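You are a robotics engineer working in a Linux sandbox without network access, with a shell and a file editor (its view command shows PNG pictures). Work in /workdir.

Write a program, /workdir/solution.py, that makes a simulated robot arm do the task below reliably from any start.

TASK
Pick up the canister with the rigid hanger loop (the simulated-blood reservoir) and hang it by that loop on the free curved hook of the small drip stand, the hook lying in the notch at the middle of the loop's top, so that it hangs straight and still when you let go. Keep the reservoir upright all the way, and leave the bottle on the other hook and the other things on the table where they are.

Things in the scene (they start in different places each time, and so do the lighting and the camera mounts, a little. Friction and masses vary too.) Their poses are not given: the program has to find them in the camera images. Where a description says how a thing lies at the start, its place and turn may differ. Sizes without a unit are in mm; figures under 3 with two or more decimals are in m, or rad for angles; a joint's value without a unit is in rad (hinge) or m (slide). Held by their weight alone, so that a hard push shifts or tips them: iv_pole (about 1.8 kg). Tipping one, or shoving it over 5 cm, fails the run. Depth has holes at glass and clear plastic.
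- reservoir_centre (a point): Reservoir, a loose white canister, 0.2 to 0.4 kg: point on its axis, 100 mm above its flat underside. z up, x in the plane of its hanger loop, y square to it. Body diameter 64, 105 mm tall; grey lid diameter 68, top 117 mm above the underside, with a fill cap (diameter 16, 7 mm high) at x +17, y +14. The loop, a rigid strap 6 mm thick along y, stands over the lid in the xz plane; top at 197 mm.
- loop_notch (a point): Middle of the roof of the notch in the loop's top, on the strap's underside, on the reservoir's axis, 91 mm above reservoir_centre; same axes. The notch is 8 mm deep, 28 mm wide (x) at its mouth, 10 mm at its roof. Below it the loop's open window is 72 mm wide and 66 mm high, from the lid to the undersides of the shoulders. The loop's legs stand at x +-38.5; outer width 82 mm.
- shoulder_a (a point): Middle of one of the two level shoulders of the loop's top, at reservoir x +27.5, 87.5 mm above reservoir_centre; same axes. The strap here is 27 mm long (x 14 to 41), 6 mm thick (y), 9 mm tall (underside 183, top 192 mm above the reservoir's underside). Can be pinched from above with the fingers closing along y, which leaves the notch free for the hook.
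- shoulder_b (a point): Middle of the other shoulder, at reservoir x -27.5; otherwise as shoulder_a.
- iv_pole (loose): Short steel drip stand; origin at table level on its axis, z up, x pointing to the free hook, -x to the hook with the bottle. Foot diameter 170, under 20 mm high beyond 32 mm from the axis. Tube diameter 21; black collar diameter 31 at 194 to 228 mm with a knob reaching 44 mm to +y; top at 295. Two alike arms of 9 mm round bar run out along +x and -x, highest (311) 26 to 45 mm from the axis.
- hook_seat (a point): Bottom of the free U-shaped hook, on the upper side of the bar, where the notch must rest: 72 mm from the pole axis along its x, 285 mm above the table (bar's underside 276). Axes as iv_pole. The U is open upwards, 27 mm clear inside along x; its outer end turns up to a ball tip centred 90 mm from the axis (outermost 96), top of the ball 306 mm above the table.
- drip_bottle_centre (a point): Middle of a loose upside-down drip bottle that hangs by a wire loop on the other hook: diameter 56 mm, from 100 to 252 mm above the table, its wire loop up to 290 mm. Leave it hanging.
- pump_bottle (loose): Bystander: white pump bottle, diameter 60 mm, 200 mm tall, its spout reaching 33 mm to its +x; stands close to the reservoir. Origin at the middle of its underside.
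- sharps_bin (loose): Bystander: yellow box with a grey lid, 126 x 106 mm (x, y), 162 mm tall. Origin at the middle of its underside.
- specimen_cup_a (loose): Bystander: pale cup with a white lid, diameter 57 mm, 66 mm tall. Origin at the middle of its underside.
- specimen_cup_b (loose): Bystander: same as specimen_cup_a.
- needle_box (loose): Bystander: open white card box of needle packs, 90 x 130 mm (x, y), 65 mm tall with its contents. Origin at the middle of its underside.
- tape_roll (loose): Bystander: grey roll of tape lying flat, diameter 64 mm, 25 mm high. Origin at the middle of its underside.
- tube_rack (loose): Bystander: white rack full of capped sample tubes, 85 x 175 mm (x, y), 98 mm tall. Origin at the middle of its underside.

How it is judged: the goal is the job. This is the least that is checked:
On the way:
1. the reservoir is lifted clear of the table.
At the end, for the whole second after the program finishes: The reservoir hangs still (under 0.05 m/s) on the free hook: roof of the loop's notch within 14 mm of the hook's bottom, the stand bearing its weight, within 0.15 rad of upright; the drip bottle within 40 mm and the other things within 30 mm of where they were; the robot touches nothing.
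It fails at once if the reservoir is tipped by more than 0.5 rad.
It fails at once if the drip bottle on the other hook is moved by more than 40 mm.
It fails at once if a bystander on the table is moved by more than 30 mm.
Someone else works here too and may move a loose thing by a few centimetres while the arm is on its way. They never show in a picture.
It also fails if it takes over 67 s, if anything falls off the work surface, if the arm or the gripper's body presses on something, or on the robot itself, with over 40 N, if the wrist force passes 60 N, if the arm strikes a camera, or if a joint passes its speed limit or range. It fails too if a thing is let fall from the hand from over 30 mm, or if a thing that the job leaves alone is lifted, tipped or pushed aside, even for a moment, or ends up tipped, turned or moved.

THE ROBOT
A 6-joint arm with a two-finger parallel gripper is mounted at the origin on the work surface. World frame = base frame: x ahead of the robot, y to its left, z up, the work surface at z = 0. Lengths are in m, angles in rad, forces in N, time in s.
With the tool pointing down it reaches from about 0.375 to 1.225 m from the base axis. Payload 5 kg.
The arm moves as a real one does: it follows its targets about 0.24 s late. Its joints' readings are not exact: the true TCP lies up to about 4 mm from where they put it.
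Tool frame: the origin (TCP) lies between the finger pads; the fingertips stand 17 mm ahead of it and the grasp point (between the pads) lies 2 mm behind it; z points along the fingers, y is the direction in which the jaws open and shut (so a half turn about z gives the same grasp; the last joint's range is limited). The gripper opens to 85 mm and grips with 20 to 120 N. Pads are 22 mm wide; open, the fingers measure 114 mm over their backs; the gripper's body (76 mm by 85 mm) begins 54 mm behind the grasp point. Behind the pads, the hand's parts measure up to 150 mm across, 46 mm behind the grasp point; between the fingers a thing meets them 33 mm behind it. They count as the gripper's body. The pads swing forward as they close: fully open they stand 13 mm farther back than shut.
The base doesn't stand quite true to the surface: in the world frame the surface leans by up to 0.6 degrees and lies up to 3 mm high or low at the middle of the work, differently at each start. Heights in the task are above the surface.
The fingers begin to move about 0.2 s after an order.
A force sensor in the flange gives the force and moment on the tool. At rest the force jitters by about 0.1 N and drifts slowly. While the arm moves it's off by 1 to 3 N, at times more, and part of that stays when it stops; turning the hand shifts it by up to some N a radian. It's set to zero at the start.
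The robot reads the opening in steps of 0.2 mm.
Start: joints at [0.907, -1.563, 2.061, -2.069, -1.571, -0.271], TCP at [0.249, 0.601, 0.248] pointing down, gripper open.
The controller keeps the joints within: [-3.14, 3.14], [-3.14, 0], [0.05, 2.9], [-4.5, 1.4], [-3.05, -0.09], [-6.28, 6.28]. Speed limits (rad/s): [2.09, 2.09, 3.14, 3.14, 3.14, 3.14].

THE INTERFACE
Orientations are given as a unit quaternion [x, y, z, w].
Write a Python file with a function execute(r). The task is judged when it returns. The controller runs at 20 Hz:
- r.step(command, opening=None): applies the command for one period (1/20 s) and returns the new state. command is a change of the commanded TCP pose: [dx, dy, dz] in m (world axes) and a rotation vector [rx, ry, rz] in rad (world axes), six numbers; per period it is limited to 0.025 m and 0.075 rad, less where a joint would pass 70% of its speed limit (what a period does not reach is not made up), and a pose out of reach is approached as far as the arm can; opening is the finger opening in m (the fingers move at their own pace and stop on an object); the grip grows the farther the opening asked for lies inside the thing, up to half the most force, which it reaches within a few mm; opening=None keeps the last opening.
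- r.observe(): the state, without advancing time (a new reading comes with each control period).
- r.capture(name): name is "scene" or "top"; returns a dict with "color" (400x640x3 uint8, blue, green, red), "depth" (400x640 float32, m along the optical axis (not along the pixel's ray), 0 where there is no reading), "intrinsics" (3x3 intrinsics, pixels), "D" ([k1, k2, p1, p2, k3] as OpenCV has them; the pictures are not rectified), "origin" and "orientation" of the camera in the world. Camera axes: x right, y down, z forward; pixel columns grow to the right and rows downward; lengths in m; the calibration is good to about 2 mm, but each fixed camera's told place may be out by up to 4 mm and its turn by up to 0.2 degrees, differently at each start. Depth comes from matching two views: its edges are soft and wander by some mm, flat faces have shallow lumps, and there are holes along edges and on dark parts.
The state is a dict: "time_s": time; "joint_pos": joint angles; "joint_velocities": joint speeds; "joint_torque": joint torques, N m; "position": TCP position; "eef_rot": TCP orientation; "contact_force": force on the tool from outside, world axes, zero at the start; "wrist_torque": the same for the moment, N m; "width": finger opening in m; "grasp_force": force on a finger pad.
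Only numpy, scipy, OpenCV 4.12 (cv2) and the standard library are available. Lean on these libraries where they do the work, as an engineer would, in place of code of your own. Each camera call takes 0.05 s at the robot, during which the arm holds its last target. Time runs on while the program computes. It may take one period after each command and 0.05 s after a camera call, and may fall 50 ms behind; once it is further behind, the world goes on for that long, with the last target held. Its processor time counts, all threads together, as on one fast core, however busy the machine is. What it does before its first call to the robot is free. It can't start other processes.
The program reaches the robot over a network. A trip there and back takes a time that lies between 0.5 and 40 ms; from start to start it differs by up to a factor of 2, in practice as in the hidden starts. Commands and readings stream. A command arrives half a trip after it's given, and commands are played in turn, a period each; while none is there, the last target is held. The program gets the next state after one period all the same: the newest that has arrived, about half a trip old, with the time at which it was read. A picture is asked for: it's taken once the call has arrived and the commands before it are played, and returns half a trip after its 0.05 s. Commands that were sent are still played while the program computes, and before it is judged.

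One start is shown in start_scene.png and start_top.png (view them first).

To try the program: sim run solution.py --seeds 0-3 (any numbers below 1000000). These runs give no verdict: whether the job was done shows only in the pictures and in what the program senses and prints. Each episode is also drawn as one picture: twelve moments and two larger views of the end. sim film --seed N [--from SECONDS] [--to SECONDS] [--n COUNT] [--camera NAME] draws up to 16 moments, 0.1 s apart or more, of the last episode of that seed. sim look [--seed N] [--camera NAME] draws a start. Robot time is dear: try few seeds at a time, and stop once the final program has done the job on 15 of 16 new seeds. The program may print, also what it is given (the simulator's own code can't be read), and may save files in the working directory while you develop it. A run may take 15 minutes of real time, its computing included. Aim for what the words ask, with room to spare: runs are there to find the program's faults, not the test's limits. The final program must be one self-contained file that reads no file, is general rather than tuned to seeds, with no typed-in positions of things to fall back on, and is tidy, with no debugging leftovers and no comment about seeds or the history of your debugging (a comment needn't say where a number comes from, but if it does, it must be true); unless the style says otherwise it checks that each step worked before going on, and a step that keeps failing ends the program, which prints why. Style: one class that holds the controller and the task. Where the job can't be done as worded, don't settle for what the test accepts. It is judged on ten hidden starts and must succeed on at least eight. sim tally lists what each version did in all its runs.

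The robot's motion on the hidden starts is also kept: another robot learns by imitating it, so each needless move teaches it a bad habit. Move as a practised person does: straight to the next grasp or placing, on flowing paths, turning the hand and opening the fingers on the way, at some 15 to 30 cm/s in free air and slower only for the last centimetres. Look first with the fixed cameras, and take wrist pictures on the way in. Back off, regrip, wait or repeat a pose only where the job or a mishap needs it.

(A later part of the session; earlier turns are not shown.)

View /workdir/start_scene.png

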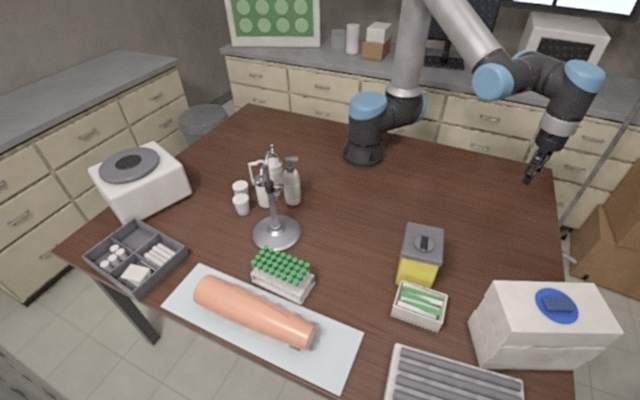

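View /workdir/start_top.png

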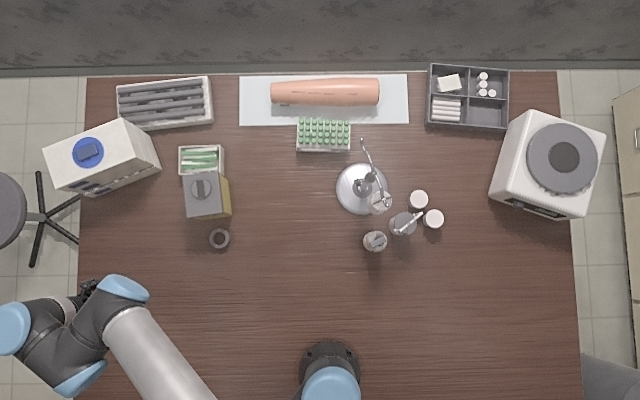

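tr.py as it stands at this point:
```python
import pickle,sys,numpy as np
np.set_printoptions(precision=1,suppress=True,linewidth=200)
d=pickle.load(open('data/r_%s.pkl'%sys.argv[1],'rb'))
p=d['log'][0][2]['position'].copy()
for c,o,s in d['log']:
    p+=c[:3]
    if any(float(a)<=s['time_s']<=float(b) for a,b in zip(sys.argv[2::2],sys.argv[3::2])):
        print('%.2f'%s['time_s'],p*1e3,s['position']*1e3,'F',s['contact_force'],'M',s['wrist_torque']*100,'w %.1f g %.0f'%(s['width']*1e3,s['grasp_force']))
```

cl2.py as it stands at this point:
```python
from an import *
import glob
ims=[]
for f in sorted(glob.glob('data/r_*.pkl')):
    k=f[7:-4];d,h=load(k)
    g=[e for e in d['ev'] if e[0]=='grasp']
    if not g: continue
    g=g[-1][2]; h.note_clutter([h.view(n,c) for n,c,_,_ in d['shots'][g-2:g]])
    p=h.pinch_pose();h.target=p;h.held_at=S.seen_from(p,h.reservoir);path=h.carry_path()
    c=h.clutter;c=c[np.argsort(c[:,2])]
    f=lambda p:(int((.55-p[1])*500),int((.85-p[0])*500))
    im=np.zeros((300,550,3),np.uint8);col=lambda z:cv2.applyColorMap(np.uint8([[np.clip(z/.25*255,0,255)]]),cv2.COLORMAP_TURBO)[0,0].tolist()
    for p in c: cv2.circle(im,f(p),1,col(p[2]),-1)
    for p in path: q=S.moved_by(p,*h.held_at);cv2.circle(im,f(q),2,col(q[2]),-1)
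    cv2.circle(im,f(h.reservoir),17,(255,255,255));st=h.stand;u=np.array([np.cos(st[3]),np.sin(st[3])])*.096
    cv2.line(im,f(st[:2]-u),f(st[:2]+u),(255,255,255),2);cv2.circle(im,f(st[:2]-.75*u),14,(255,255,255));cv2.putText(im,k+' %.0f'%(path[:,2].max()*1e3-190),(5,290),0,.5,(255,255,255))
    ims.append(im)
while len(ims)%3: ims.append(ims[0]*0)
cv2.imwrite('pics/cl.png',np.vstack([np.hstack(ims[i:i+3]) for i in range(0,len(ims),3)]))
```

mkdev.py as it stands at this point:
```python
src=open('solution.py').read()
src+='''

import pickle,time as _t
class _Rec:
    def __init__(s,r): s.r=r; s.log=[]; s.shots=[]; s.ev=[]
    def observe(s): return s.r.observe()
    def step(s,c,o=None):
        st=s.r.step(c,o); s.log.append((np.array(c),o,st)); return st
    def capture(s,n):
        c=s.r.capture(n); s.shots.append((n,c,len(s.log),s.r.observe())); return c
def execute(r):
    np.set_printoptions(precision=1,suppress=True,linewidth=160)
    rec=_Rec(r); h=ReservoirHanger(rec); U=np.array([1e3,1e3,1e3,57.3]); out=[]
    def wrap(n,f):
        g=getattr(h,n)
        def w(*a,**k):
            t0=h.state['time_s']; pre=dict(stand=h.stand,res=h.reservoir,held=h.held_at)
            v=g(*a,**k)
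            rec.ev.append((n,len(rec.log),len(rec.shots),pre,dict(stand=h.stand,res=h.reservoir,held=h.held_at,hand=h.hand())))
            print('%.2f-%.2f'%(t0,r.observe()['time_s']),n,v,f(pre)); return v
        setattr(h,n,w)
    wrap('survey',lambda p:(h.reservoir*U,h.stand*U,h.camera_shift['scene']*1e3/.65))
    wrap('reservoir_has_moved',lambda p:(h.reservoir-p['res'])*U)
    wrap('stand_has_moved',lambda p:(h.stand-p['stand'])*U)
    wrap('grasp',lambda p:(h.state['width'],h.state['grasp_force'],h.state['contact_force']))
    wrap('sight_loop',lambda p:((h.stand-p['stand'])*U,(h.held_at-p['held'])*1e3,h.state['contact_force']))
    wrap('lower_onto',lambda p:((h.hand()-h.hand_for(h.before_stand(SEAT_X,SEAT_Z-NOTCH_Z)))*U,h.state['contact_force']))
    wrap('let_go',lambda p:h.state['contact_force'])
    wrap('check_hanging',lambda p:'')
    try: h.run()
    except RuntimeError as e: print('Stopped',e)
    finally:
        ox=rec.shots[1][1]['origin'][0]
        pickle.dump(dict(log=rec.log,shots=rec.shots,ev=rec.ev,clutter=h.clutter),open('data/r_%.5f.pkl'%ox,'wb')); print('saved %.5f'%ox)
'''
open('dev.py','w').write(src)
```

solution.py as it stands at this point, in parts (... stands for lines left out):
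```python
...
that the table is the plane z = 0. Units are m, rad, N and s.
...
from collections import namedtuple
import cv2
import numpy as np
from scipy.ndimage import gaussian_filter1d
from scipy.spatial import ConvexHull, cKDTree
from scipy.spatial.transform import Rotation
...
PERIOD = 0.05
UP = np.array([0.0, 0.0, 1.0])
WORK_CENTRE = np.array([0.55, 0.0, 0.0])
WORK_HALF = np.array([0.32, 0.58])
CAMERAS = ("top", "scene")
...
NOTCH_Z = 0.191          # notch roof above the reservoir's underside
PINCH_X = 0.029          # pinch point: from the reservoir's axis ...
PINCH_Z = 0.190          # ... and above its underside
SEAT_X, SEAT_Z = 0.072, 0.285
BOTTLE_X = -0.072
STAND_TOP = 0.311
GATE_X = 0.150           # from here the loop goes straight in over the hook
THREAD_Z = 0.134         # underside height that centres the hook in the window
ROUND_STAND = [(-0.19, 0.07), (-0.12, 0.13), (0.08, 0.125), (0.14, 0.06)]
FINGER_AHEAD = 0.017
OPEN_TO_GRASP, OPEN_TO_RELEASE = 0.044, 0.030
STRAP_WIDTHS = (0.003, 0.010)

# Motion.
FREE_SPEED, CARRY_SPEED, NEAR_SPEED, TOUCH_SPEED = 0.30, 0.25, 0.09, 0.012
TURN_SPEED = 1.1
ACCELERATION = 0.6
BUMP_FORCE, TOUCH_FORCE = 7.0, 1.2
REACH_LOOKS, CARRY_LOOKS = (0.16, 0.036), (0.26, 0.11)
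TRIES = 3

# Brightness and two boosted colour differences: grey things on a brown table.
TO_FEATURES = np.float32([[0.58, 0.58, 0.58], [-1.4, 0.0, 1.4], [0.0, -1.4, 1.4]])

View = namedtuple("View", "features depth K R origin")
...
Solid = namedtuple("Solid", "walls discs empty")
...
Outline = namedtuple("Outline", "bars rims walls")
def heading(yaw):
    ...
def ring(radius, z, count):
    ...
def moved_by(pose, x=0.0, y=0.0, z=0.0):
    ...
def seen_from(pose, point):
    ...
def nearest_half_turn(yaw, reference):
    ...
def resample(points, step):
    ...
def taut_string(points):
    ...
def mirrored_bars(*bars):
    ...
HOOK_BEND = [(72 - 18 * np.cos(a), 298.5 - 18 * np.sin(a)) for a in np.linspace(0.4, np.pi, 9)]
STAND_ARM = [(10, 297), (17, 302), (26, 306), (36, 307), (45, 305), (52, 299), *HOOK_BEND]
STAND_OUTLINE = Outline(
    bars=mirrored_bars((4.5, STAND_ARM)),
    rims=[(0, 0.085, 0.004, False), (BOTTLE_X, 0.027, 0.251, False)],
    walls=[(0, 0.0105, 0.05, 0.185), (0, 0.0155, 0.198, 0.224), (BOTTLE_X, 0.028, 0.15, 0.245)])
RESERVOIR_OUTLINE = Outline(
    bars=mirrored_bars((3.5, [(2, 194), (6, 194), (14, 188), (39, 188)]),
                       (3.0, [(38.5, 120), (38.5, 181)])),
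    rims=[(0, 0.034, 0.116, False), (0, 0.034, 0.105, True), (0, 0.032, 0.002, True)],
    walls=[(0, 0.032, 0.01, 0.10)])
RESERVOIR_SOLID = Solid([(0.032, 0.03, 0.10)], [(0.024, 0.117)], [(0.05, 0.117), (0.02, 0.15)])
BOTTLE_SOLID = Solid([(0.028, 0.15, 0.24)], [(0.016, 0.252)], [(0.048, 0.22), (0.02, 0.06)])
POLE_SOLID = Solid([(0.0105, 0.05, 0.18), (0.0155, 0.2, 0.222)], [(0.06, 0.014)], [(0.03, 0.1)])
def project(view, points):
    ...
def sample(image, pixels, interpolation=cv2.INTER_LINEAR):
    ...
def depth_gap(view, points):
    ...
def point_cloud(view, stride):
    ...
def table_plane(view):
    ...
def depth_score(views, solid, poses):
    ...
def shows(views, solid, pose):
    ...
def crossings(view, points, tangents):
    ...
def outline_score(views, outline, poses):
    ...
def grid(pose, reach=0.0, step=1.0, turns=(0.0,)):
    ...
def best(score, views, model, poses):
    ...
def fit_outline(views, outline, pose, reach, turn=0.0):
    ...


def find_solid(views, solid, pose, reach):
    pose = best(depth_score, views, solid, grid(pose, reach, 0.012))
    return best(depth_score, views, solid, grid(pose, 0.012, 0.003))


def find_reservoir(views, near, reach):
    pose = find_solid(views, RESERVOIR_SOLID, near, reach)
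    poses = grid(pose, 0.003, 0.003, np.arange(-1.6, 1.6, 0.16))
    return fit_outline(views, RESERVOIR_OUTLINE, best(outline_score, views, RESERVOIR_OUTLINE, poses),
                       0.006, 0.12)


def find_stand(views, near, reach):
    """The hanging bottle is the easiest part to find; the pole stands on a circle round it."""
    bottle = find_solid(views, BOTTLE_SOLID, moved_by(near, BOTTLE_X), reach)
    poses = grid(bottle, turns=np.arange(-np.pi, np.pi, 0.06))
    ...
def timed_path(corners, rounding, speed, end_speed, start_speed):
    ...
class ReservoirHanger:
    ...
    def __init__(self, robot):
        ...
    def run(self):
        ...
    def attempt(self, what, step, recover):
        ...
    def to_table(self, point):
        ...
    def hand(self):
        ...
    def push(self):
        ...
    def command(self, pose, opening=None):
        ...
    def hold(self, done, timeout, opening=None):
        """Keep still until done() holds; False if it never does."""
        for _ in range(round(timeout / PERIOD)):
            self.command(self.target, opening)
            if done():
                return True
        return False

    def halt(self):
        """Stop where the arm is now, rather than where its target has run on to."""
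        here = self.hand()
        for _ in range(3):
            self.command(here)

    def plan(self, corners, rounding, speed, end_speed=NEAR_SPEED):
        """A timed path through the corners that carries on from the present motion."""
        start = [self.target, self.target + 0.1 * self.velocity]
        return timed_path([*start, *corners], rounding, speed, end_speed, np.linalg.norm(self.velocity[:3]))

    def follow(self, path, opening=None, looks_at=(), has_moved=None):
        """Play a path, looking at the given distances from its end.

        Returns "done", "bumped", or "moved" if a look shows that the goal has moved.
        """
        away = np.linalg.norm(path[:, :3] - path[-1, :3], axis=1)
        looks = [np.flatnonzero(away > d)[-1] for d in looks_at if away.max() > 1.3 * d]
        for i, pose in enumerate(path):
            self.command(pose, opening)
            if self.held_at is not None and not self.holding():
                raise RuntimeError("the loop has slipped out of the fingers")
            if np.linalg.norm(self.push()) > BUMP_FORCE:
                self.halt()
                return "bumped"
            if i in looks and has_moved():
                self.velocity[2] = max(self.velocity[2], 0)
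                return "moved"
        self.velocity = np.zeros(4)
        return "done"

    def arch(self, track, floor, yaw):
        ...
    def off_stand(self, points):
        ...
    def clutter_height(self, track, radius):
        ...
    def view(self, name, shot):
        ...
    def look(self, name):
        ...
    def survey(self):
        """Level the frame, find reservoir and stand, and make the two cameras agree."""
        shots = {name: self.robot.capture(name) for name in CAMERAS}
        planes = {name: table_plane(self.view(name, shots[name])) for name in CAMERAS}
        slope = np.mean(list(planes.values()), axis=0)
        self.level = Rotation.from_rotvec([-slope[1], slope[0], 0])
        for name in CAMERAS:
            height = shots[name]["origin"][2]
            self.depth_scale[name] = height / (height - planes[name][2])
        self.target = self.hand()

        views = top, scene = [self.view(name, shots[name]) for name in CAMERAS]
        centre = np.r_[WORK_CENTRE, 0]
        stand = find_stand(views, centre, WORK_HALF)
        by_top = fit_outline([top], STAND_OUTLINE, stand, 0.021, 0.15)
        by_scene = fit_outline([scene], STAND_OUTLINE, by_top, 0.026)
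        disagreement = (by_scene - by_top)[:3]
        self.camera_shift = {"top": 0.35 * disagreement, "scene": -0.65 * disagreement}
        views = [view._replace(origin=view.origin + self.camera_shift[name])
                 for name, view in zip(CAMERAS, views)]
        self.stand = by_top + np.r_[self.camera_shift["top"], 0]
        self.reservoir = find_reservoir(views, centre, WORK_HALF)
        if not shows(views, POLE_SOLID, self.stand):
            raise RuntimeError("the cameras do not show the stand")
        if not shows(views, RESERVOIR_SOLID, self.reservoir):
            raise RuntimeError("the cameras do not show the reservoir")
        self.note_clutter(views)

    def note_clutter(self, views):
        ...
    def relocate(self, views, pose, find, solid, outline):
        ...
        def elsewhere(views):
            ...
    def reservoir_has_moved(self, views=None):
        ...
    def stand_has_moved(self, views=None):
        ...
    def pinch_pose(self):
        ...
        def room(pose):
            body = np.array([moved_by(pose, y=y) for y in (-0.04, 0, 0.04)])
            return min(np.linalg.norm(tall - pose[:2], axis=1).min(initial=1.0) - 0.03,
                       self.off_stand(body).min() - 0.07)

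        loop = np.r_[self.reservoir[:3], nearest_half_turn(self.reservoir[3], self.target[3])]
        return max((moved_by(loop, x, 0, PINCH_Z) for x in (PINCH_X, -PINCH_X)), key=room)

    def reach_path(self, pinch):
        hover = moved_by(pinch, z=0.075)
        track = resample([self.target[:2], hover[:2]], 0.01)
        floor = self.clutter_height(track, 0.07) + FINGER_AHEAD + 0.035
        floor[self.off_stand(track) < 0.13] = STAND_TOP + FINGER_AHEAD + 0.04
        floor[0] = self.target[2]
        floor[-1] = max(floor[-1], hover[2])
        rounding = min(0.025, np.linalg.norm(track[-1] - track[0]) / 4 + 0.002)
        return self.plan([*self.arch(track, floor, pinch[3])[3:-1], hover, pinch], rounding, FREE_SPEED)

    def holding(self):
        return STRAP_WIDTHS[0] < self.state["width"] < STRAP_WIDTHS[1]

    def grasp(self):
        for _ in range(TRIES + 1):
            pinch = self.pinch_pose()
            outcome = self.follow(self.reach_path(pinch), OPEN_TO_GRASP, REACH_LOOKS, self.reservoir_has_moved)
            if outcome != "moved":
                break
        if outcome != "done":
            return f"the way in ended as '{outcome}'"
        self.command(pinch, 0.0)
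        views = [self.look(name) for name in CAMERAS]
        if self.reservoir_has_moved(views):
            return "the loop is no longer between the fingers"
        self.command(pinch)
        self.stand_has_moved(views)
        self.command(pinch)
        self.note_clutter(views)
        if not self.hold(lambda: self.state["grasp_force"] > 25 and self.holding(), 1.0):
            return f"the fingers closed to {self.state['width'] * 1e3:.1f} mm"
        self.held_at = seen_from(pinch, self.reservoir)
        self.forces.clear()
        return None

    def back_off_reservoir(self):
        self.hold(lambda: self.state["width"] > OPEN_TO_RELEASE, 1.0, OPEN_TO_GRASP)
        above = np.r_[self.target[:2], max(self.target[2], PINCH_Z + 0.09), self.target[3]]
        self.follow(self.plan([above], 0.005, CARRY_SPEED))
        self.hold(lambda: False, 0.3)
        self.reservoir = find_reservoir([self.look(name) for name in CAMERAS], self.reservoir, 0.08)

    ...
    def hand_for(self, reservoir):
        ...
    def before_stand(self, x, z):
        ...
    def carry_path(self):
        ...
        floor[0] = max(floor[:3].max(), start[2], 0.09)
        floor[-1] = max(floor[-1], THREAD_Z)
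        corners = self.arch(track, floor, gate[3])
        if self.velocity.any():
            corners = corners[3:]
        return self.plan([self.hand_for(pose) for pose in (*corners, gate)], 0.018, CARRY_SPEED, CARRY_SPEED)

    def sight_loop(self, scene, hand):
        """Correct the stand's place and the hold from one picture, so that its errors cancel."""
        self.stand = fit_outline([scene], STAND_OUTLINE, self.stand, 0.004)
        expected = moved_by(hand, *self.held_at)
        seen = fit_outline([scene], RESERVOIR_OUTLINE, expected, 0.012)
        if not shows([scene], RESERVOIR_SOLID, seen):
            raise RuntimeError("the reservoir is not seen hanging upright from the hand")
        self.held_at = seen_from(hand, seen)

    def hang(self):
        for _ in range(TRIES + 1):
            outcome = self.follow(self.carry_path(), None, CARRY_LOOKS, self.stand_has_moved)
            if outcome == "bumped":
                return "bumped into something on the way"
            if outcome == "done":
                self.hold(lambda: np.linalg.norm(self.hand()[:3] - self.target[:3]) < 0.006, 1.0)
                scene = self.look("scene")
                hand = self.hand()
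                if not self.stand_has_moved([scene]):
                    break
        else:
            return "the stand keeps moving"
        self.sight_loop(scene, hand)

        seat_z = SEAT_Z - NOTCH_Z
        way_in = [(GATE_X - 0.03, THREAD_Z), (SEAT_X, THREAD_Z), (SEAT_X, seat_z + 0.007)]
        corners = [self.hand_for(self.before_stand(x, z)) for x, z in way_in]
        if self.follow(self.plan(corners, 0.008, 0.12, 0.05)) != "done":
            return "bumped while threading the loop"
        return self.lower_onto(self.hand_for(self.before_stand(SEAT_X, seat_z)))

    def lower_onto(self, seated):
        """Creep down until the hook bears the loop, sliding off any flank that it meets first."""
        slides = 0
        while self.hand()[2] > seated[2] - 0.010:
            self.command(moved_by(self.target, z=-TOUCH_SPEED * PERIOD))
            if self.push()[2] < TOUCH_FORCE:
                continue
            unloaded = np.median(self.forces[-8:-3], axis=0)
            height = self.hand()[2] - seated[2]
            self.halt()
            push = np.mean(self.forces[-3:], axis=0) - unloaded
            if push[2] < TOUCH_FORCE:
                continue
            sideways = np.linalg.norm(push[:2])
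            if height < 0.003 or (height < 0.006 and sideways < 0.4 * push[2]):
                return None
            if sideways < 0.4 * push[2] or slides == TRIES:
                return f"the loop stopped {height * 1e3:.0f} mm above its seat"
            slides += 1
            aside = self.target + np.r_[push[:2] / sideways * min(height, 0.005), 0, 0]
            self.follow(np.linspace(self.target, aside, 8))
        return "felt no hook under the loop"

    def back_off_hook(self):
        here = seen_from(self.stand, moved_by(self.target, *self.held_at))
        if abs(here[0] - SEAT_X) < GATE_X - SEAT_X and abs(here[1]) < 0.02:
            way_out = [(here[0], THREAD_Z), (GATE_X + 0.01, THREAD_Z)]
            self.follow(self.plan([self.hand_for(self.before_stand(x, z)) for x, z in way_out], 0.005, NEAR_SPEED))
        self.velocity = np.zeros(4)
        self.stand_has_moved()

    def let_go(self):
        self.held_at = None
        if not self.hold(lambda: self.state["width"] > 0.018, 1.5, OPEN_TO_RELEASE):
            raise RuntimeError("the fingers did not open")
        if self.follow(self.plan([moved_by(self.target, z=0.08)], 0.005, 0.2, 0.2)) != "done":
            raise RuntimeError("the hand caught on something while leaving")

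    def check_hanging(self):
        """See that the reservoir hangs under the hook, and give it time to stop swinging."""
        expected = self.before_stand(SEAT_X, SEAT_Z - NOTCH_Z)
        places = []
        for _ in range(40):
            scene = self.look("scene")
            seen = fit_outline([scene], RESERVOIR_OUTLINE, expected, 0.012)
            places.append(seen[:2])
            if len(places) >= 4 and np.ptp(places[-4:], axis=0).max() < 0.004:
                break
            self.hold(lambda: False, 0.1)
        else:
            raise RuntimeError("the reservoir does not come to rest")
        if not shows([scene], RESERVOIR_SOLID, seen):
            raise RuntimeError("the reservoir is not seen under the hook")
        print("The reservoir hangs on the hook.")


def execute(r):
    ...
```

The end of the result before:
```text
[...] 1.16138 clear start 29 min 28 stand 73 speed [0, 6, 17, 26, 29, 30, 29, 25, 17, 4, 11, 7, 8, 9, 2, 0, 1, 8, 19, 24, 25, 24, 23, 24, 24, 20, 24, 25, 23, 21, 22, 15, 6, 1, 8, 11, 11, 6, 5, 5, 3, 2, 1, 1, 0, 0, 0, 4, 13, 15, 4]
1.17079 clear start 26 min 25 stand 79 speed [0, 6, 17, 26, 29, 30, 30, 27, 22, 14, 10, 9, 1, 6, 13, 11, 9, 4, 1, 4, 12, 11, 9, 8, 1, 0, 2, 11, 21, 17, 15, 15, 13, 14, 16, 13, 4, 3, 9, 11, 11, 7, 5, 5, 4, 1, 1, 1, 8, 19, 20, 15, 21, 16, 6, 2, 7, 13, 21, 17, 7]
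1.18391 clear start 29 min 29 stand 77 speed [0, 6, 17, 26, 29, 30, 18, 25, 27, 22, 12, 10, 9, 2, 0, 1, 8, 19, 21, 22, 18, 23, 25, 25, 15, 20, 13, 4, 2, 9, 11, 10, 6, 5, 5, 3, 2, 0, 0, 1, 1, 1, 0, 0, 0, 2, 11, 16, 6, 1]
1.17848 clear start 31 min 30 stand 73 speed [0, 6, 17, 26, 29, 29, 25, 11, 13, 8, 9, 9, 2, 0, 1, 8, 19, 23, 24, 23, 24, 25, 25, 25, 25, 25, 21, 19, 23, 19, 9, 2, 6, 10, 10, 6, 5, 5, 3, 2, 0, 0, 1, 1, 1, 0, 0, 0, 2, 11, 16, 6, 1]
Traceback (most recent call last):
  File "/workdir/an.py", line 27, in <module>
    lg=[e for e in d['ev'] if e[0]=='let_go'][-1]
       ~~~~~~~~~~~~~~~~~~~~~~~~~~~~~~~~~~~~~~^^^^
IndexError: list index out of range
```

```bash
cd /workdir; python3 tr.py 1.17079 9.5 11.9; sim film --seed 12 --from 9.4 --to 13 --n 12 --camera scene
```

```text
9.52 [548.7 105.4 291.1] [548.8 105.5 301.5] F [ 0.3 -0.6 -2.9] M [-5.7  3.3  3. ] w 4.4 g 62
9.57 [548.7 105.4 290.5] [548.7 105.5 299. ] F [-0.2 -0.1 -3.1] M [-6.6  0.1 -1.7] w 4.4 g 62
9.62 [548.8 105.4 289.9] [548.7 105.5 296.8] F [ 0.5 -0.3 -2.9] M [-6.5  1.8  0.7] w 4.4 g 62
9.67 [548.8 105.4 289.3] [548.6 105.4 294.9] F [-0.2 -0.4 -3.2] M [-7.6  4.   3.2] w 4.4 g 62
9.72 [548.8 105.4 288.7] [548.6 105.4 293.3] F [-0.1 -0.6 -3.1] M [-6.1  1.   1.9] w 4.4 g 62
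9.77 [548.8 105.4 288.1] [548.6 105.4 292.1] F [-0.7 -0.7  0.3] M [14.9 11.3  3.6] w 4.4 g 63
9.82 [548.6 105.4 292.1] [548.8 105.4 291.3] F [-1.9 -0.3  6.2] M [38.5 49.9  8.8] w 4.4 g 64
9.87 [548.6 105.4 292.1] [548.9 105.4 291. ] F [-2.1 -0.4  7.9] M [53.6 64.7 11.8] w 4.4 g 64
9.92 [548.6 105.4 292.1] [549.  105.4 291.1] F [-1.7 -0.4  7. ] M [49.5 47.7  9.7] w 4.4 g 64
9.97 [548.6 105.4 293.8] [548.9 105.4 291.4] F [-1.2  0.2  5.3] M [38.8 32.8  4.3] w 4.4 g 64
10.02 [548.9 105.4 291.4] [548.8 105.4 291.7] F [-0.9 -0.1  2.9] M [28.5 14.3  2. ] w 4.4 g 63
10.07 [548.9 105.4 291.4] [548.8 105.4 291.9] F [-0.6 -0.2  1.1] M [21.7 10.5  2.1] w 4.4 g 63
10.12 [548.9 105.4 291.4] [548.8 105.4 291.9] F [-0.2 -0.4  1.1] M [21.2  6.1  1.8] w 4.4 g 63
10.22 [549.4 103.8 291.6] [548.9 105.4 291.8] F [-0.8  0.2  1.8] M [26.6 28.8  4. ] w 4.4 g 63
10.27 [550.3 100.9 292. ] [548.9 105.3 291.7] F [-0.4  1.2  2. ] M [52.6 18.8  1.9] w 4.4 g 63
10.32 [551.5  96.7 292.5] [549.1 104.8 291.8] F [0.1 1.4 2. ] M [60.3 16.3  0.1] w 4.4 g 63
10.37 [553.2  91.  293.3] [549.5 103.8 291.9] F [-0.7  1.3  1.5] M [60.1 14.7  1.9] w 4.4 g 63
10.42 [555.3  83.9 294.2] [550.  101.8 292. ] F [-0.9  1.5  0.5] M [49.8 15.1  1.2] w 4.4 g 63
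10.47 [557.9  75.3 295.3] [550.9  98.9 292.3] F [-0.4  1.5 -1. ] M [38.5 12.2  0.8] w 4.4 g 63
10.52 [560.8  65.4 296.6] [552.   94.8 292.7] F [-1.3  1.1 -2.7] M [18.3 11.5  1.2] w 4.4 g 63
10.57 [564.2  54.  298.1] [553.5  89.7 293.2] F [-0.3  2.7 -3.7] M [51.2 13.1  0.2] w 4.4 g 62
10.62 [567.8  42.1 299.6] [555.5  83.1 294. ] F [-1.4  2.8 -4.2] M [62.1 11.7 -1.9] w 4.4 g 62
10.67 [571.3  30.2 301.2] [558.   75.3 294.9] F [-1.3  2.9 -3.2] M [65.8 15.  -0.5] w 4.4 g 62
10.72 [575.   18.4 302.8] [560.7  66.5 296.1] F [-1.1  1.7 -3.3] M [59.1 10.6 -1.5] w 4.4 g 62
10.77 [579.5   6.9 304.6] [563.8  56.7 297.4] F [-0.7  1.6 -3.7] M [55.5  6.9 -0.8] w 4.4 g 62
10.82 [588.3   0.2 307.5] [567.1  46.4 298.8] F [-2.2  1.2 -2.5] M [63.4 67.5 13.2] w 4.4 g 63
10.87 [596.9   8.7 309.8] [570.7  36.2 300.1] F [-5.5  3.4 -5.7] M [ 81.  129.   13.6] w 4.4 g 62
10.92 [603.6  19.2 311.5] [575.5  27.4 301.9] F [-4.2 -2.1 -5.3] M [-32.5  82.3  11.8] w 4.4 g 62
10.97 [609.7  29.9 313. ] [581.1  22.1 303.9] F [-3.3 -1.6 -4.5] M [-40.8  74.7  11.9] w 4.4 g 62
11.02 [615.6  40.9 314.4] [587.1  20.5 305.9] F [-2.8 -2.5 -4.2] M [-53.9  72.5  12.4] w 4.4 g 62
11.07 [620.7  52.2 315.9] [593.3  22.2 307.9] F [-2.2 -2.8 -2.7] M [-55.8  57.7  12.3] w 4.4 g 63
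11.12 [624.3  64.  317.4] [599.4  26.5 309.7] F [-2.1 -3.1 -3. ] M [-53.9  52.8  11.3] w 4.4 g 63
11.17 [626.   76.2 318.9] [605.3  32.9 311.5] F [-1.2 -3.5 -2.7] M [-43.7  39.2  10.5] w 4.4 g 63
11.22 [626.3  87.3 320.1] [610.8  40.9 313.2] F [ 0.2 -1.7 -3.3] M [ -6.4 -12.9   3.9] w 4.4 g 62
11.27 [626.   96.9 321.2] [615.2  50.2 314.8] F [ 0.1 -0.4 -3.3] M [-24.5 -23.9  -0.4] w 4.4 g 62
11.32 [625.5 105.  322.1] [618.6  60.  316.2] F [ 0.3  0.1 -3.8] M [-2.  -9.7  1.8] w 4.4 g 62
11.37 [625.1 111.6 322.9] [621.   70.  317.5] F [-0.5  0.1 -3.7] M [ -3.6 -12.3   2.6] w 4.4 g 62
11.42 [624.8 116.7 323.4] [622.6  79.6 318.7] F [ 0.2  0.3 -4. ] M [ 8.2 -7.2  0.8] w 4.4 g 62
11.47 [624.6 120.3 323.8] [623.6  88.5 319.8] F [-0.7 -0.7 -2.9] M [ 8.2 -6.1  4.8] w 4.4 g 62
11.52 [624.5 122.4 324.1] [624.1  96.4 320.7] F [ 0.4 -0.1 -2.3] M [12.2 -2.   2.3] w 4.4 g 62
11.57 [624.4 123.1 324.2] [624.3 103.2 321.5] F [-0.1  0.1 -2.8] M [ 9.2 -2.6  1.2] w 4.4 g 62
11.62 [624.4 123.1 324.2] [624.4 108.7 322.2] F [-0.2  0.1 -2.5] M [12.6  0.7  1.7] w 4.4 g 62
11.67 [624.4 123.1 324.2] [624.4 112.9 322.7] F [ 0.1  0.3 -2.8] M [10.1  0.3  5.1] w 4.4 g 62
11.72 [624.4 123.1 324.2] [624.4 116.1 323. ] F [-0.5  0.3 -2.7] M [ 7.5 -0.9  3.3] w 4.4 g 62
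11.77 [624.4 123.1 324.2] [624.4 118.3 323.3] F [-0.5 -0.1 -2.7] M [4.2 2.5 2.6] w 4.4 g 62
picture: /workdir/pics/part_0_12.png
```

```bash
cd /workdir; python3 - <<'E'
import pickle,glob,numpy as np
for f in sorted(glob.glob('data/r_*.pkl')):
    d=pickle.load(open(f,'rb'));F=np.array([s['contact_force'] for _,_,s in d['log']])
    sl=[e for e in d['ev'] if e[0]=='sight_loop'];g=[e for e in d['ev'] if e[0]=='grasp']
    if not sl: continue
    p=lambda a,b:np.array([F[i]-np.median(F[i-7:i-2],0) for i in range(a,b)])
    n=lambda a,b:np.linalg.norm(p(a,b),axis=1).max().round(1)
    print(f,'reach',n(8,g[0][1]-8),'carry',n(g[-1][1]+8,sl[0][1]),'thread',n(sl[0][1],sl[0][1]+28),'creep z',p(sl[0][1]+28,sl[0][1]+33)[:,2].max().round(1))
E
python3 - <<'E'
s=open('/workdir/solution.py').read()
def rep(a,b):
    global s
    assert s.count(a)==1,a
    s=s.replace(a,b)
rep("BUMP_FORCE, TOUCH_FORCE = 7.0, 1.2","BUMP_FORCE, SNAG_FORCE, TOUCH_FORCE = 7.0, 3.0, 1.2")
rep("looks_at=(), has_moved=None):","looks_at=(), has_moved=None, force_limit=BUMP_FORCE):")
rep("self.push()) > BUMP_FORCE","self.push()) > force_limit")
rep("self.follow(self.plan(corners, 0.008, 0.12, 0.05)) !=","self.follow(self.plan(corners, 0.008, 0.12, 0.05), force_limit=SNAG_FORCE) !=")
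rep('''    def arch(''','''    def retreat(self, corners, speed):
        """Move out of contact. The force that this releases is no bump."""
        self.forces.clear()
        self.velocity = np.zeros(4)
        if self.follow(self.plan(corners, 0.005, speed, speed)) != "done":
            raise RuntimeError("the hand caught on something while drawing back")

    def arch(''')
rep("self.follow(self.plan([above], 0.005, CARRY_SPEED))","self.retreat([above], LEAVE_SPEED)")
rep("max(self.target[2], PINCH_Z + 0.09)","max(self.target[2] + 0.02, PINCH_Z + 0.08)")
rep('''        if self.follow(self.plan([moved_by(self.target, z=0.08)], 0.005, 0.2, 0.2)) != "done":
            raise RuntimeError("the hand caught on something while leaving")
''','''        self.retreat([moved_by(self.target, z=0.08)], LEAVE_SPEED)
''')
rep("FREE_SPEED, CARRY_SPEED, NEAR_SPEED, TOUCH_SPEED = 0.30, 0.25, 0.09, 0.012","FREE_SPEED, CARRY_SPEED, LEAVE_SPEED, NEAR_SPEED, TOUCH_SPEED = 0.30, 0.25, 0.20, 0.09, 0.011")
a=s.index('    def back_off_hook');b=s.index('    def let_go')
s=s[:a]+'''    def back_off_hook(self):
        """Take the loop off the hook the way it went on, or rise from whatever else was met."""
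        x, y, z = seen_from(self.stand, moved_by(self.target, *self.held_at))
        if 0 < x < GATE_X and abs(y) < 0.04:
            way_out = [self.before_stand(x, max(z, THREAD_Z)), self.before_stand(GATE_X + 0.02, max(z, THREAD_Z))]
            self.retreat([self.hand_for(pose) for pose in way_out], NEAR_SPEED)
        else:
            self.retreat([moved_by(self.target, z=0.05)], NEAR_SPEED)
        self.stand_has_moved()

'''+s[b:]
rep('''            self.follow(np.linspace(self.target, aside, 8))
''','''            self.forces.clear()
            self.follow(np.linspace(self.target, aside, 8))
''')
open('/workdir/solution.py','w').write(s)
E
cd /workdir; cp devB.py oldB.py; python3 mkdev.py; python3 - <<'E'
o=open('oldB.py').read();d=open('dev.py').read()
open('devB.py','w').write(d[:d.index('import pickle,time')]+o[o.index('import pickle,time'):])
E
sim run devB.py --seeds 12
```

```text
data/r_1.16048.pkl reach 2.4 carry 2.4 thread 1.7 creep z 0.3
data/r_1.16138.pkl reach 2.5 carry 2.5 thread 1.5 creep z 0.5
data/r_1.16972.pkl reach 2.6 carry 3.2 thread 1.5 creep z 0.4
data/r_1.17079.pkl reach 2.5 carry 2.9 thread 1.4 creep z -0.0
data/r_1.17510.pkl reach 3.0 carry 5.0 thread 1.6 creep z -0.0
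data/r_1.17683.pkl reach 3.2 carry 3.5 thread 1.7 creep z 0.3
data/r_1.17828.pkl reach 3.2 carry 3.3 thread 2.4 creep z 0.5
data/r_1.17848.pkl reach 2.5 carry 2.6 thread 1.7 creep z 0.1
data/r_1.17964.pkl reach 2.3 carry 3.1 thread 1.9 creep z 0.1
data/r_1.18391.pkl reach 2.8 carry 3.1 thread 1.4 creep z -0.2
data/r_1.18802.pkl reach 2.6 carry 3.5 thread 1.3 creep z -0.1
data/r_1.19085.pkl reach 2.9 carry 2.8 thread 1.7 creep z -0.3
data/r_1.20457.pkl reach 4.4 carry 2.9 thread 1.8 creep z 0.3
seed 12: ran (16.78 s, 0.11 s of it while the program computed)
  peaks (forces smoothed over 0.04 s; joint_speed as a share of its limit): {'wrist_N': 6.57, 'joint_speed': 0.42}
  printed:
    0.00-0.21 survey None (array([558. , 345.5,   0. ,  23.1]), array([470.3, 140. ,   0. ,  13. ]), array([-2.,  1., -0.]))
    The reservoir has been moved.
    2.56-2.67 reservoir_has_moved True [-28.5 -12.5   0.   -0.7]
    0.00-2.67 grasp the loop is no longer between the fingers (0.044073, 0.0, array([-0.6,  0.9, -0.4]))
    Failed to grasp the loop: the loop is no longer between the fingers
    4.37-4.42 reservoir_has_moved False [0. 0. 0. 0.]
    4.92-5.03 reservoir_has_moved False [0. 0. 0. 0.]
    5.08-5.08 stand_has_moved False [0. 0. 0. 0.]
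    3.72-5.38 grasp None (0.004425, 64.06887084245682, array([-4.8,  1. ,  8.2]))
    6.53-6.58 stand_has_moved False [0. 0. 0. 0.]
    7.62-7.72 stand_has_moved False [0. 0. 0. 0.]
    7.62-7.72 sight_loop None (array([-0.5, -1. ,  0. ,  0. ]), array([ 4.5, -0.5,  0. ]), array([-0.1, -0.5, -2.4]))
    9.22-9.57 lower_onto the loop stopped 9 mm above its seat (array([0.2, 0. , 7.8, 0. ]), array([-1.3, -0.5,  6.7]))
    Failed to seat the loop on the hook: the loop stopped 9 mm above its seat
    11.12-11.18 stand_has_moved False [0. 0. 0. 0.]
    11.62-11.68 stand_has_moved False [0. 0. 0. 0.]
    11.62-11.68 sight_loop None (array([0.5, 1. , 0. , 0. ]), array([-14.8,   0.3,   0. ]), array([-0.1, -0.3, -3.4]))
    13.13-13.93 lower_onto None (array([-0.1,  0.1,  1.4,  0. ]), array([-0.3,  2.4,  1.1]))
    13.93-14.98 let_go None [-0.7 -0.8 -0. ]
    The reservoir hangs on the hook.
    14.98-15.48 check_hanging None 
    saved 1.17079
seed 12 drawn, picture: /workdir/pics/film_21_12.png
1 run
```

```bash
cd /workdir; python3 - <<'E'
s=open('solution.py').read()
def rep(a,b):
    global s
    assert s.count(a)==1,a
    s=s.replace(a,b)
rep("7.0, 3.0, 1.2","7.0, 3.8, 1.2")
rep('''        seen = fit_outline([scene], RESERVOIR_OUTLINE, expected, 0.012)
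        if not shows''','''        seen = fit_outline([scene], RESERVOIR_OUTLINE, expected, 0.016)
        if not shows''')
rep("self.hold(lambda: False, 0.3)","self.pause(0.3)")
rep("self.hold(lambda: False, 0.1)","self.pause(0.1)")
rep('''    def halt(self):''','''    def pause(self, duration):
        self.hold(lambda: False, duration)

    def halt(self):''')
rep('''        self.command(pinch, 0.0)
''','''        # The fingers take half a second to shut, which is time for another look round.
        self.command(pinch, 0.0)
''')
rep('''    def reach_path(self, pinch):
''','''    def reach_path(self, pinch):
        """Straight across, over the clutter and the stand, then down onto the shoulder."""
''')
rep('''    def grasp(self):
''','''    def grasp(self):
        """Go to the loop, following it if it is moved, and pinch a shoulder."""
''')
rep('''    def hang(self):
''','''    def hang(self):
        """Carry the reservoir to the gate, aim, thread the loop on and lower it."""
''')
rep("ROUND_STAND = [","# Corners of the way round one side of the stand, in its axes.\nROUND_STAND = [")
rep("REACH_LOOKS, CARRY_LOOKS = (0.16, 0.036), (0.26, 0.11)","REACH_LOOKS, CARRY_LOOKS = (0.16, 0.036), (0.26, 0.11)  # distances from the goal")
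rep('''def find_reservoir(views, near, reach):
    pose = find_solid(views, RESERVOIR_SOLID, near, reach)
    poses = grid(pose, 0.003, 0.003, np.arange(-1.6, 1.6, 0.16))
    return fit_outline(views, RESERVOIR_OUTLINE, best(outline_score, views, RESERVOIR_OUTLINE, poses),
                       0.006, 0.12)
''','''def find_reservoir(views, near, reach):
    """Depth gives the body's place; the loop's turn shows only in colour."""
    pose = find_solid(views, RESERVOIR_SOLID, near, reach)
    pose = best(outline_score, views, RESERVOIR_OUTLINE, grid(pose, 0.003, 0.003, np.arange(-1.6, 1.6, 0.16)))
    return fit_outline(views, RESERVOIR_OUTLINE, pose, 0.006, 0.12)
''')
rep('''        self.camera_shift = {"top": 0.35''','''        # The top camera's steep view makes it the more trustworthy of the two.
        self.camera_shift = {"top": 0.35''')
open('solution.py','w').write(s)
E
sed -n '275,$p' solution.py; awk 'length>115' solution.py
```

```text
    line = resample(corners, spacing)
    pad = len(line) - 1
    line = np.pad(line, ((pad, pad), (0, 0)), "reflect", reflect_type="odd")
    line = gaussian_filter1d(line, min(rounding / spacing, pad / 4), axis=0)[pad:-pad]
    steps = np.diff(line, axis=0)
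    length = np.linalg.norm(steps[:, :3], axis=1) + 1e-9
    gone = np.cumsum(length) - length / 2
    left = length.sum() - gone
    pace = np.min([np.full_like(gone, speed),
                   np.sqrt(start_speed ** 2 + 2 * ACCELERATION * gone),
                   np.sqrt(2 * ACCELERATION * left),
                   np.sqrt(end_speed ** 2 + ACCELERATION * np.maximum(left - 0.03, 0))], axis=0)
    clock = np.r_[0, np.cumsum(np.maximum(length / pace, abs(steps[:, 3]) / TURN_SPEED))]
    ticks = np.arange(1, clock[-1] / PERIOD + 1) * PERIOD
    return np.stack([np.interp(ticks, clock, column) for column in line.T], 1)


class ReservoirHanger:
    """The arm's controller and the steps of the task."""

    def __init__(self, robot):
        self.robot = robot
        self.level = Rotation.identity()
        self.rectify = {}
        self.camera_shift = {name: np.zeros(3) for name in CAMERAS}
        self.depth_scale = {name: 1.0 for name in CAMERAS}
        self.state = robot.observe()
        self.target_position = np.array(self.state["position"])
        self.target_rotation = Rotation.from_quat(self.state["eef_rot"])
        self.target = None       # commanded pose of the hand
        self.velocity = np.zeros(4)
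        self.forces = []         # wrist force at each period since the load last changed
        self.reservoir = None
        self.stand = None
        self.clutter = np.empty((0, 3))
        self.held_at = None      # the reservoir's underside in the hand's axes

    def run(self):
        self.survey()
        self.attempt("grasp the loop", self.grasp, self.back_off_reservoir)
        self.attempt("seat the loop on the hook", self.hang, self.back_off_hook)
        self.let_go()
        self.check_hanging()

    def attempt(self, what, step, recover):
        """Run a step, which returns None or what went wrong, until it works."""
        for _ in range(TRIES):
            trouble = step()
            if trouble is None:
                return
            print(f"Failed to {what}: {trouble}")
            recover()
        raise RuntimeError(f"could not {what} in {TRIES} tries")

    # ---- Controller

    def to_table(self, point):
        return self.level.apply(point - WORK_CENTRE) + WORK_CENTRE

    def hand(self):
        """The measured pose of the hand."""
        x_axis = (self.level * Rotation.from_quat(self.state["eef_rot"])).as_matrix()[:, 0]
        yaw = np.arctan2(x_axis[1], x_axis[0])
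        if self.target is not None:
            yaw = nearest_half_turn(yaw, self.target[3])
        return np.r_[self.to_table(self.state["position"]), yaw]

    def push(self):
        """How the wrist force has just changed; its slow drift drops out."""
        if len(self.forces) < 8:
            return np.zeros(3)
        return self.forces[-1] - np.median(self.forces[-8:-3], axis=0)

    def command(self, pose, opening=None):
        """Steer the hand, pointing down, towards a pose for one period."""
        tilt = self.level.inv()
        position = tilt.apply(pose[:3] - WORK_CENTRE) + WORK_CENTRE
        rotation = tilt * Rotation.from_euler("xz", [np.pi, pose[3]])
        shift = position - self.target_position
        turn = (rotation * self.target_rotation.inv()).as_rotvec()
        shift /= max(1, np.linalg.norm(shift) / 0.024)
        turn /= max(1, np.linalg.norm(turn) / 0.072)
        self.state = self.robot.step(np.r_[shift, turn], opening)
        self.forces.append(np.array(self.state["contact_force"]))
        self.target_position = self.target_position + shift
        self.target_rotation = Rotation.from_rotvec(turn) * self.target_rotation
        self.velocity = (pose - self.target) / PERIOD
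        self.target = np.array(pose)

    def hold(self, done, timeout, opening=None):
        """Keep still until done() holds; False if it never does."""
        for _ in range(round(timeout / PERIOD)):
            self.command(self.target, opening)
            if done():
                return True
        return False

    def pause(self, duration):
        self.hold(lambda: False, duration)

    def halt(self):
        """Stop where the arm is now, rather than where its target has run on to."""
        here = self.hand()
        for _ in range(3):
            self.command(here)

    def plan(self, corners, rounding, speed, end_speed=NEAR_SPEED):
        """A timed path through the corners that carries on from the present motion."""
        start = [self.target, self.target + 0.1 * self.velocity]
        return timed_path([*start, *corners], rounding, speed, end_speed, np.linalg.norm(self.velocity[:3]))

    def follow(self, path, opening=None, looks_at=(), has_moved=None, force_limit=BUMP_FORCE):
        """Play a path, looking at the given distances from its end.

        Returns "done", "bumped", or "moved" if a look shows that the goal has moved.
        """
        away = np.linalg.norm(path[:, :3] - path[-1, :3], axis=1)
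        looks = [np.flatnonzero(away > d)[-1] for d in looks_at if away.max() > 1.3 * d]
        for i, pose in enumerate(path):
            self.command(pose, opening)
            if self.held_at is not None and not self.holding():
                raise RuntimeError("the loop has slipped out of the fingers")
            if np.linalg.norm(self.push()) > force_limit:
                self.halt()
                return "bumped"
            if i in looks and has_moved():
                self.velocity[2] = max(self.velocity[2], 0)
                return "moved"
        self.velocity = np.zeros(4)
        return "done"

    def retreat(self, corners, speed):
        """Move out of contact. The force that this releases is no bump."""
        self.forces.clear()
        self.velocity = np.zeros(4)
        if self.follow(self.plan(corners, 0.005, speed, speed)) != "done":
            raise RuntimeError("the hand caught on something while drawing back")

    def arch(self, track, floor, yaw):
        """Corners along an xy track, drawn tight over the floor heights, turning on the way."""
        along = np.linspace(0, 1, len(track))
        heights = np.interp(along, *taut_string(np.c_[along, floor]).T)
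        turned = np.interp(along, [0, 0.85], [self.target[3], yaw])
        return list(np.c_[track, heights, turned])

    def off_stand(self, points):
        """Horizontal distance of points from the line between the stand's two hooks."""
        x, y = ((points[:, :2] - self.stand[:2]) @ heading(self.stand[3] + np.array([0, np.pi / 2]))[:, :2].T).T
        return np.hypot(np.maximum(abs(x) - SEAT_X, 0), y)

    def clutter_height(self, track, radius):
        """The tallest thing within a radius of each point of an xy track."""
        nearby = cKDTree(self.clutter[:, :2]).query_ball_point(track, radius)
        return np.array([self.clutter[found, 2].max(initial=0.0) for found in nearby])

    # ---- Looking

    def view(self, name, shot):
        """A picture, rectified and placed in the table frame."""
        K = np.array(shot["intrinsics"])
        if name not in self.rectify:
            size = shot["depth"].shape[::-1]
            self.rectify[name] = cv2.initUndistortRectifyMap(K, np.array(shot["D"]), None, K, size, cv2.CV_32FC1)
        color = cv2.remap(shot["color"], *self.rectify[name], cv2.INTER_CUBIC)
        depth = cv2.remap(shot["depth"], *self.rectify[name], cv2.INTER_NEAREST)
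        return View(cv2.transform(color.astype(np.float32), TO_FEATURES),
                    depth * np.float32(self.depth_scale[name]), K,
                    (self.level * Rotation.from_quat(shot["orientation"])).as_matrix(),
                    self.to_table(shot["origin"]) + self.camera_shift[name])

    def look(self, name):
        return self.view(name, self.robot.capture(name))

    def survey(self):
        """Level the frame, find reservoir and stand, and make the two cameras agree."""
        shots = {name: self.robot.capture(name) for name in CAMERAS}
        planes = {name: table_plane(self.view(name, shots[name])) for name in CAMERAS}
        slope = np.mean(list(planes.values()), axis=0)
        self.level = Rotation.from_rotvec([-slope[1], slope[0], 0])
        for name in CAMERAS:
            height = shots[name]["origin"][2]
            self.depth_scale[name] = height / (height - planes[name][2])
        self.target = self.hand()

        views = top, scene = [self.view(name, shots[name]) for name in CAMERAS]
        centre = np.r_[WORK_CENTRE, 0]
        stand = find_stand(views, centre, WORK_HALF)
        by_top = fit_outline([top], STAND_OUTLINE, stand, 0.021, 0.15)
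        by_scene = fit_outline([scene], STAND_OUTLINE, by_top, 0.026)
        disagreement = (by_scene - by_top)[:3]
        # The top camera's steep view makes it the more trustworthy of the two.
        self.camera_shift = {"top": 0.35 * disagreement, "scene": -0.65 * disagreement}
        views = [view._replace(origin=view.origin + self.camera_shift[name])
                 for name, view in zip(CAMERAS, views)]
        self.stand = by_top + np.r_[self.camera_shift["top"], 0]
        self.reservoir = find_reservoir(views, centre, WORK_HALF)
        if not shows(views, POLE_SOLID, self.stand):
            raise RuntimeError("the cameras do not show the stand")
        if not shows(views, RESERVOIR_SOLID, self.reservoir):
            raise RuntimeError("the cameras do not show the reservoir")
        self.note_clutter(views)

    def note_clutter(self, views):
        """Remember what stands on the table, apart from reservoir, stand and hand."""
        points = np.vstack([point_cloud(view, 2) for view in views])
        points = points[(abs(points[:, :2] - WORK_CENTRE[:2]) < WORK_HALF + 0.1).all(1)
                        & (points[:, 2] > 0.05) & (points[:, 2] < 0.215)]
        off_reservoir = np.linalg.norm(points[:, :2] - self.reservoir[:2], axis=1)
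        points = points[(self.off_stand(points) > 0.05) & (off_reservoir > 0.058)]
        # Soft depth edges leave lone points in mid-air.
        crowded = cKDTree(points).query(points, [5], distance_upper_bound=0.014)[0][:, 0] < np.inf
        self.clutter = np.vstack([self.clutter, points[crowded]])

    def relocate(self, views, pose, find, solid, outline):
        """The new pose of a thing if someone has moved it, else None.

        The arm often hides things from above, so the top camera is only asked
        when the scene camera alone sees a change or sees too little.
        """
        def elsewhere(views):
            found = find(views, pose, 0.06)
            old, new = (outline_score(views, outline, p[None])[0] for p in (pose, found))
            if new > 1.2 * old and np.linalg.norm(found[:2] - pose[:2]) > 0.009:
                return found
            return None

        views = views or [self.look("scene")]
        found = elsewhere(views)
        if len(views) == 1 and (found is not None or not shows(views, solid, pose)):
            found = elsewhere([*views, self.look("top")])
        return found

    def reservoir_has_moved(self, views=None):
        found = self.relocate(views, self.reservoir, find_reservoir, RESERVOIR_SOLID, RESERVOIR_OUTLINE)
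        if found is not None:
            print("The reservoir has been moved.")
            self.reservoir = found
        return found is not None

    def stand_has_moved(self, views=None):
        found = self.relocate(views, self.stand, find_stand, POLE_SOLID, STAND_OUTLINE)
        if found is not None:
            print("The stand has been moved.")
            self.stand = found
        return found is not None

    # ---- Grasping

    def pinch_pose(self):
        """The hand on whichever shoulder leaves more room to the fingers and the hand's body."""
        tall = self.clutter[self.clutter[:, 2] > 0.14, :2]

        def room(pose):
            body = np.array([moved_by(pose, y=y) for y in (-0.04, 0, 0.04)])
            return min(np.linalg.norm(tall - pose[:2], axis=1).min(initial=1.0) - 0.03,
                       self.off_stand(body).min() - 0.07)

        loop = np.r_[self.reservoir[:3], nearest_half_turn(self.reservoir[3], self.target[3])]
        return max((moved_by(loop, x, 0, PINCH_Z) for x in (PINCH_X, -PINCH_X)), key=room)

    def reach_path(self, pinch):
        """Straight across, over the clutter and the stand, then down onto the shoulder."""
        hover = moved_by(pinch, z=0.075)
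        track = resample([self.target[:2], hover[:2]], 0.01)
        floor = self.clutter_height(track, 0.07) + FINGER_AHEAD + 0.035
        floor[self.off_stand(track) < 0.13] = STAND_TOP + FINGER_AHEAD + 0.04
        floor[0] = self.target[2]
        floor[-1] = max(floor[-1], hover[2])
        rounding = min(0.025, np.linalg.norm(track[-1] - track[0]) / 4 + 0.002)
        return self.plan([*self.arch(track, floor, pinch[3])[3:-1], hover, pinch], rounding, FREE_SPEED)

    def holding(self):
        return STRAP_WIDTHS[0] < self.state["width"] < STRAP_WIDTHS[1]

    def grasp(self):
        """Go to the loop, following it if it is moved, and pinch a shoulder."""
        for _ in range(TRIES + 1):
            pinch = self.pinch_pose()
            outcome = self.follow(self.reach_path(pinch), OPEN_TO_GRASP, REACH_LOOKS, self.reservoir_has_moved)
            if outcome != "moved":
                break
        if outcome != "done":
            return f"the way in ended as '{outcome}'"
        # The fingers take half a second to shut, which is time for another look round.
        self.command(pinch, 0.0)
        views = [self.look(name) for name in CAMERAS]
        if self.reservoir_has_moved(views):
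            return "the loop is no longer between the fingers"
        self.command(pinch)
        self.stand_has_moved(views)
        self.command(pinch)
        self.note_clutter(views)
        if not self.hold(lambda: self.state["grasp_force"] > 25 and self.holding(), 1.0):
            return f"the fingers closed to {self.state['width'] * 1e3:.1f} mm"
        self.held_at = seen_from(pinch, self.reservoir)
        self.forces.clear()
        return None

    def back_off_reservoir(self):
        self.hold(lambda: self.state["width"] > OPEN_TO_RELEASE, 1.0, OPEN_TO_GRASP)
        above = np.r_[self.target[:2], max(self.target[2] + 0.02, PINCH_Z + 0.08), self.target[3]]
        self.retreat([above], LEAVE_SPEED)
        self.pause(0.3)
        self.reservoir = find_reservoir([self.look(name) for name in CAMERAS], self.reservoir, 0.08)

    # ---- Hanging

    def hand_for(self, reservoir):
        """The hand's pose that puts the held reservoir at a pose."""
        return moved_by(reservoir, *-self.held_at)

    def before_stand(self, x, z):
        """The reservoir's pose on the line of the hook, its loop square to it."""
        place = moved_by(self.stand, x, 0, z)[:3]
        return np.r_[place, nearest_half_turn(self.stand[3] + np.pi / 2, self.target[3])]

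    def carry_path(self):
        """Up, round the stand and over the clutter, to the gate in front of the hook."""
        start, gate = moved_by(self.target, *self.held_at), self.before_stand(GATE_X, THREAD_Z)
        x, y, _ = seen_from(self.stand, start)
        detour = [corner for corner in ROUND_STAND if corner[0] > x]
        route = taut_string([(x, abs(y)), *detour, (GATE_X, 0)])[1:-1] if detour else []
        route = [moved_by(self.stand, u, np.copysign(v, y))[:2] for u, v in route]
        track = resample([start[:2], *route, gate[:2]], 0.01)
        from_ends = np.min([np.linalg.norm(track - end[:2], axis=1) for end in (start, gate)], axis=0)
        floor = self.clutter_height(track, np.interp(from_ends, [0, 0.08], [0.058, 0.085])) + 0.03
        floor[0] = max(floor[:3].max(), start[2], 0.09)
        floor[-1] = max(floor[-1], THREAD_Z)
        corners = self.arch(track, floor, gate[3])
        if self.velocity.any():
            corners = corners[3:]
        return self.plan([self.hand_for(pose) for pose in (*corners, gate)], 0.018, CARRY_SPEED, CARRY_SPEED)

    def sight_loop(self, scene, hand):
        """Correct the stand's place and the hold from one picture, so that its errors cancel."""
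        self.stand = fit_outline([scene], STAND_OUTLINE, self.stand, 0.004)
        expected = moved_by(hand, *self.held_at)
        seen = fit_outline([scene], RESERVOIR_OUTLINE, expected, 0.016)
        if not shows([scene], RESERVOIR_SOLID, seen):
            raise RuntimeError("the reservoir is not seen hanging upright from the hand")
        self.held_at = seen_from(hand, seen)

    def hang(self):
        """Carry the reservoir to the gate, aim, thread the loop on and lower it."""
        for _ in range(TRIES + 1):
            outcome = self.follow(self.carry_path(), None, CARRY_LOOKS, self.stand_has_moved)
            if outcome == "bumped":
                return "bumped into something on the way"
            if outcome == "done":
                self.hold(lambda: np.linalg.norm(self.hand()[:3] - self.target[:3]) < 0.006, 1.0)
                scene = self.look("scene")
                hand = self.hand()
                if not self.stand_has_moved([scene]):
                    break
        else:
            return "the stand keeps moving"
        self.sight_loop(scene, hand)

        seat_z = SEAT_Z - NOTCH_Z
        way_in = [(GATE_X - 0.03, THREAD_Z), (SEAT_X, THREAD_Z), (SEAT_X, seat_z + 0.007)]
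        corners = [self.hand_for(self.before_stand(x, z)) for x, z in way_in]
        if self.follow(self.plan(corners, 0.008, 0.12, 0.05), force_limit=SNAG_FORCE) != "done":
            return "bumped while threading the loop"
        return self.lower_onto(self.hand_for(self.before_stand(SEAT_X, seat_z)))

    def lower_onto(self, seated):
        """Creep down until the hook bears the loop, sliding off any flank that it meets first."""
        slides = 0
        while self.hand()[2] > seated[2] - 0.010:
            self.command(moved_by(self.target, z=-TOUCH_SPEED * PERIOD))
            if self.push()[2] < TOUCH_FORCE:
                continue
            unloaded = np.median(self.forces[-8:-3], axis=0)
            height = self.hand()[2] - seated[2]
            self.halt()
            push = np.mean(self.forces[-3:], axis=0) - unloaded
            if push[2] < TOUCH_FORCE:
                continue
            sideways = np.linalg.norm(push[:2])
            if height < 0.003 or (height < 0.006 and sideways < 0.4 * push[2]):
                return None
            if sideways < 0.4 * push[2] or slides == TRIES:
                return f"the loop stopped {height * 1e3:.0f} mm above its seat"
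            slides += 1
            aside = self.target + np.r_[push[:2] / sideways * min(height, 0.005), 0, 0]
            self.forces.clear()
            self.follow(np.linspace(self.target, aside, 8))
        return "felt no hook under the loop"

    def back_off_hook(self):
        """Take the loop off the hook the way it went on, or rise from whatever else was met."""
        x, y, z = seen_from(self.stand, moved_by(self.target, *self.held_at))
        if 0 < x < GATE_X and abs(y) < 0.04:
            way_out = [self.before_stand(x, max(z, THREAD_Z)), self.before_stand(GATE_X + 0.02, max(z, THREAD_Z))]
            self.retreat([self.hand_for(pose) for pose in way_out], NEAR_SPEED)
        else:
            self.retreat([moved_by(self.target, z=0.05)], NEAR_SPEED)
        self.stand_has_moved()

    def let_go(self):
        self.held_at = None
        if not self.hold(lambda: self.state["width"] > 0.018, 1.5, OPEN_TO_RELEASE):
            raise RuntimeError("the fingers did not open")
        self.retreat([moved_by(self.target, z=0.08)], LEAVE_SPEED)

    def check_hanging(self):
        """See that the reservoir hangs under the hook, and give it time to stop swinging."""
        expected = self.before_stand(SEAT_X, SEAT_Z - NOTCH_Z)
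        places = []
        for _ in range(40):
            scene = self.look("scene")
            seen = fit_outline([scene], RESERVOIR_OUTLINE, expected, 0.012)
            places.append(seen[:2])
            if len(places) >= 4 and np.ptp(places[-4:], axis=0).max() < 0.004:
                break
            self.pause(0.1)
        else:
            raise RuntimeError("the reservoir does not come to rest")
        if not shows([scene], RESERVOIR_SOLID, seen):
            raise RuntimeError("the reservoir is not seen under the hook")
        print("The reservoir hangs on the hook.")


def execute(r):
    try:
        ReservoirHanger(r).run()
    except RuntimeError as reason:
        print(f"Stopped: {reason}")
```

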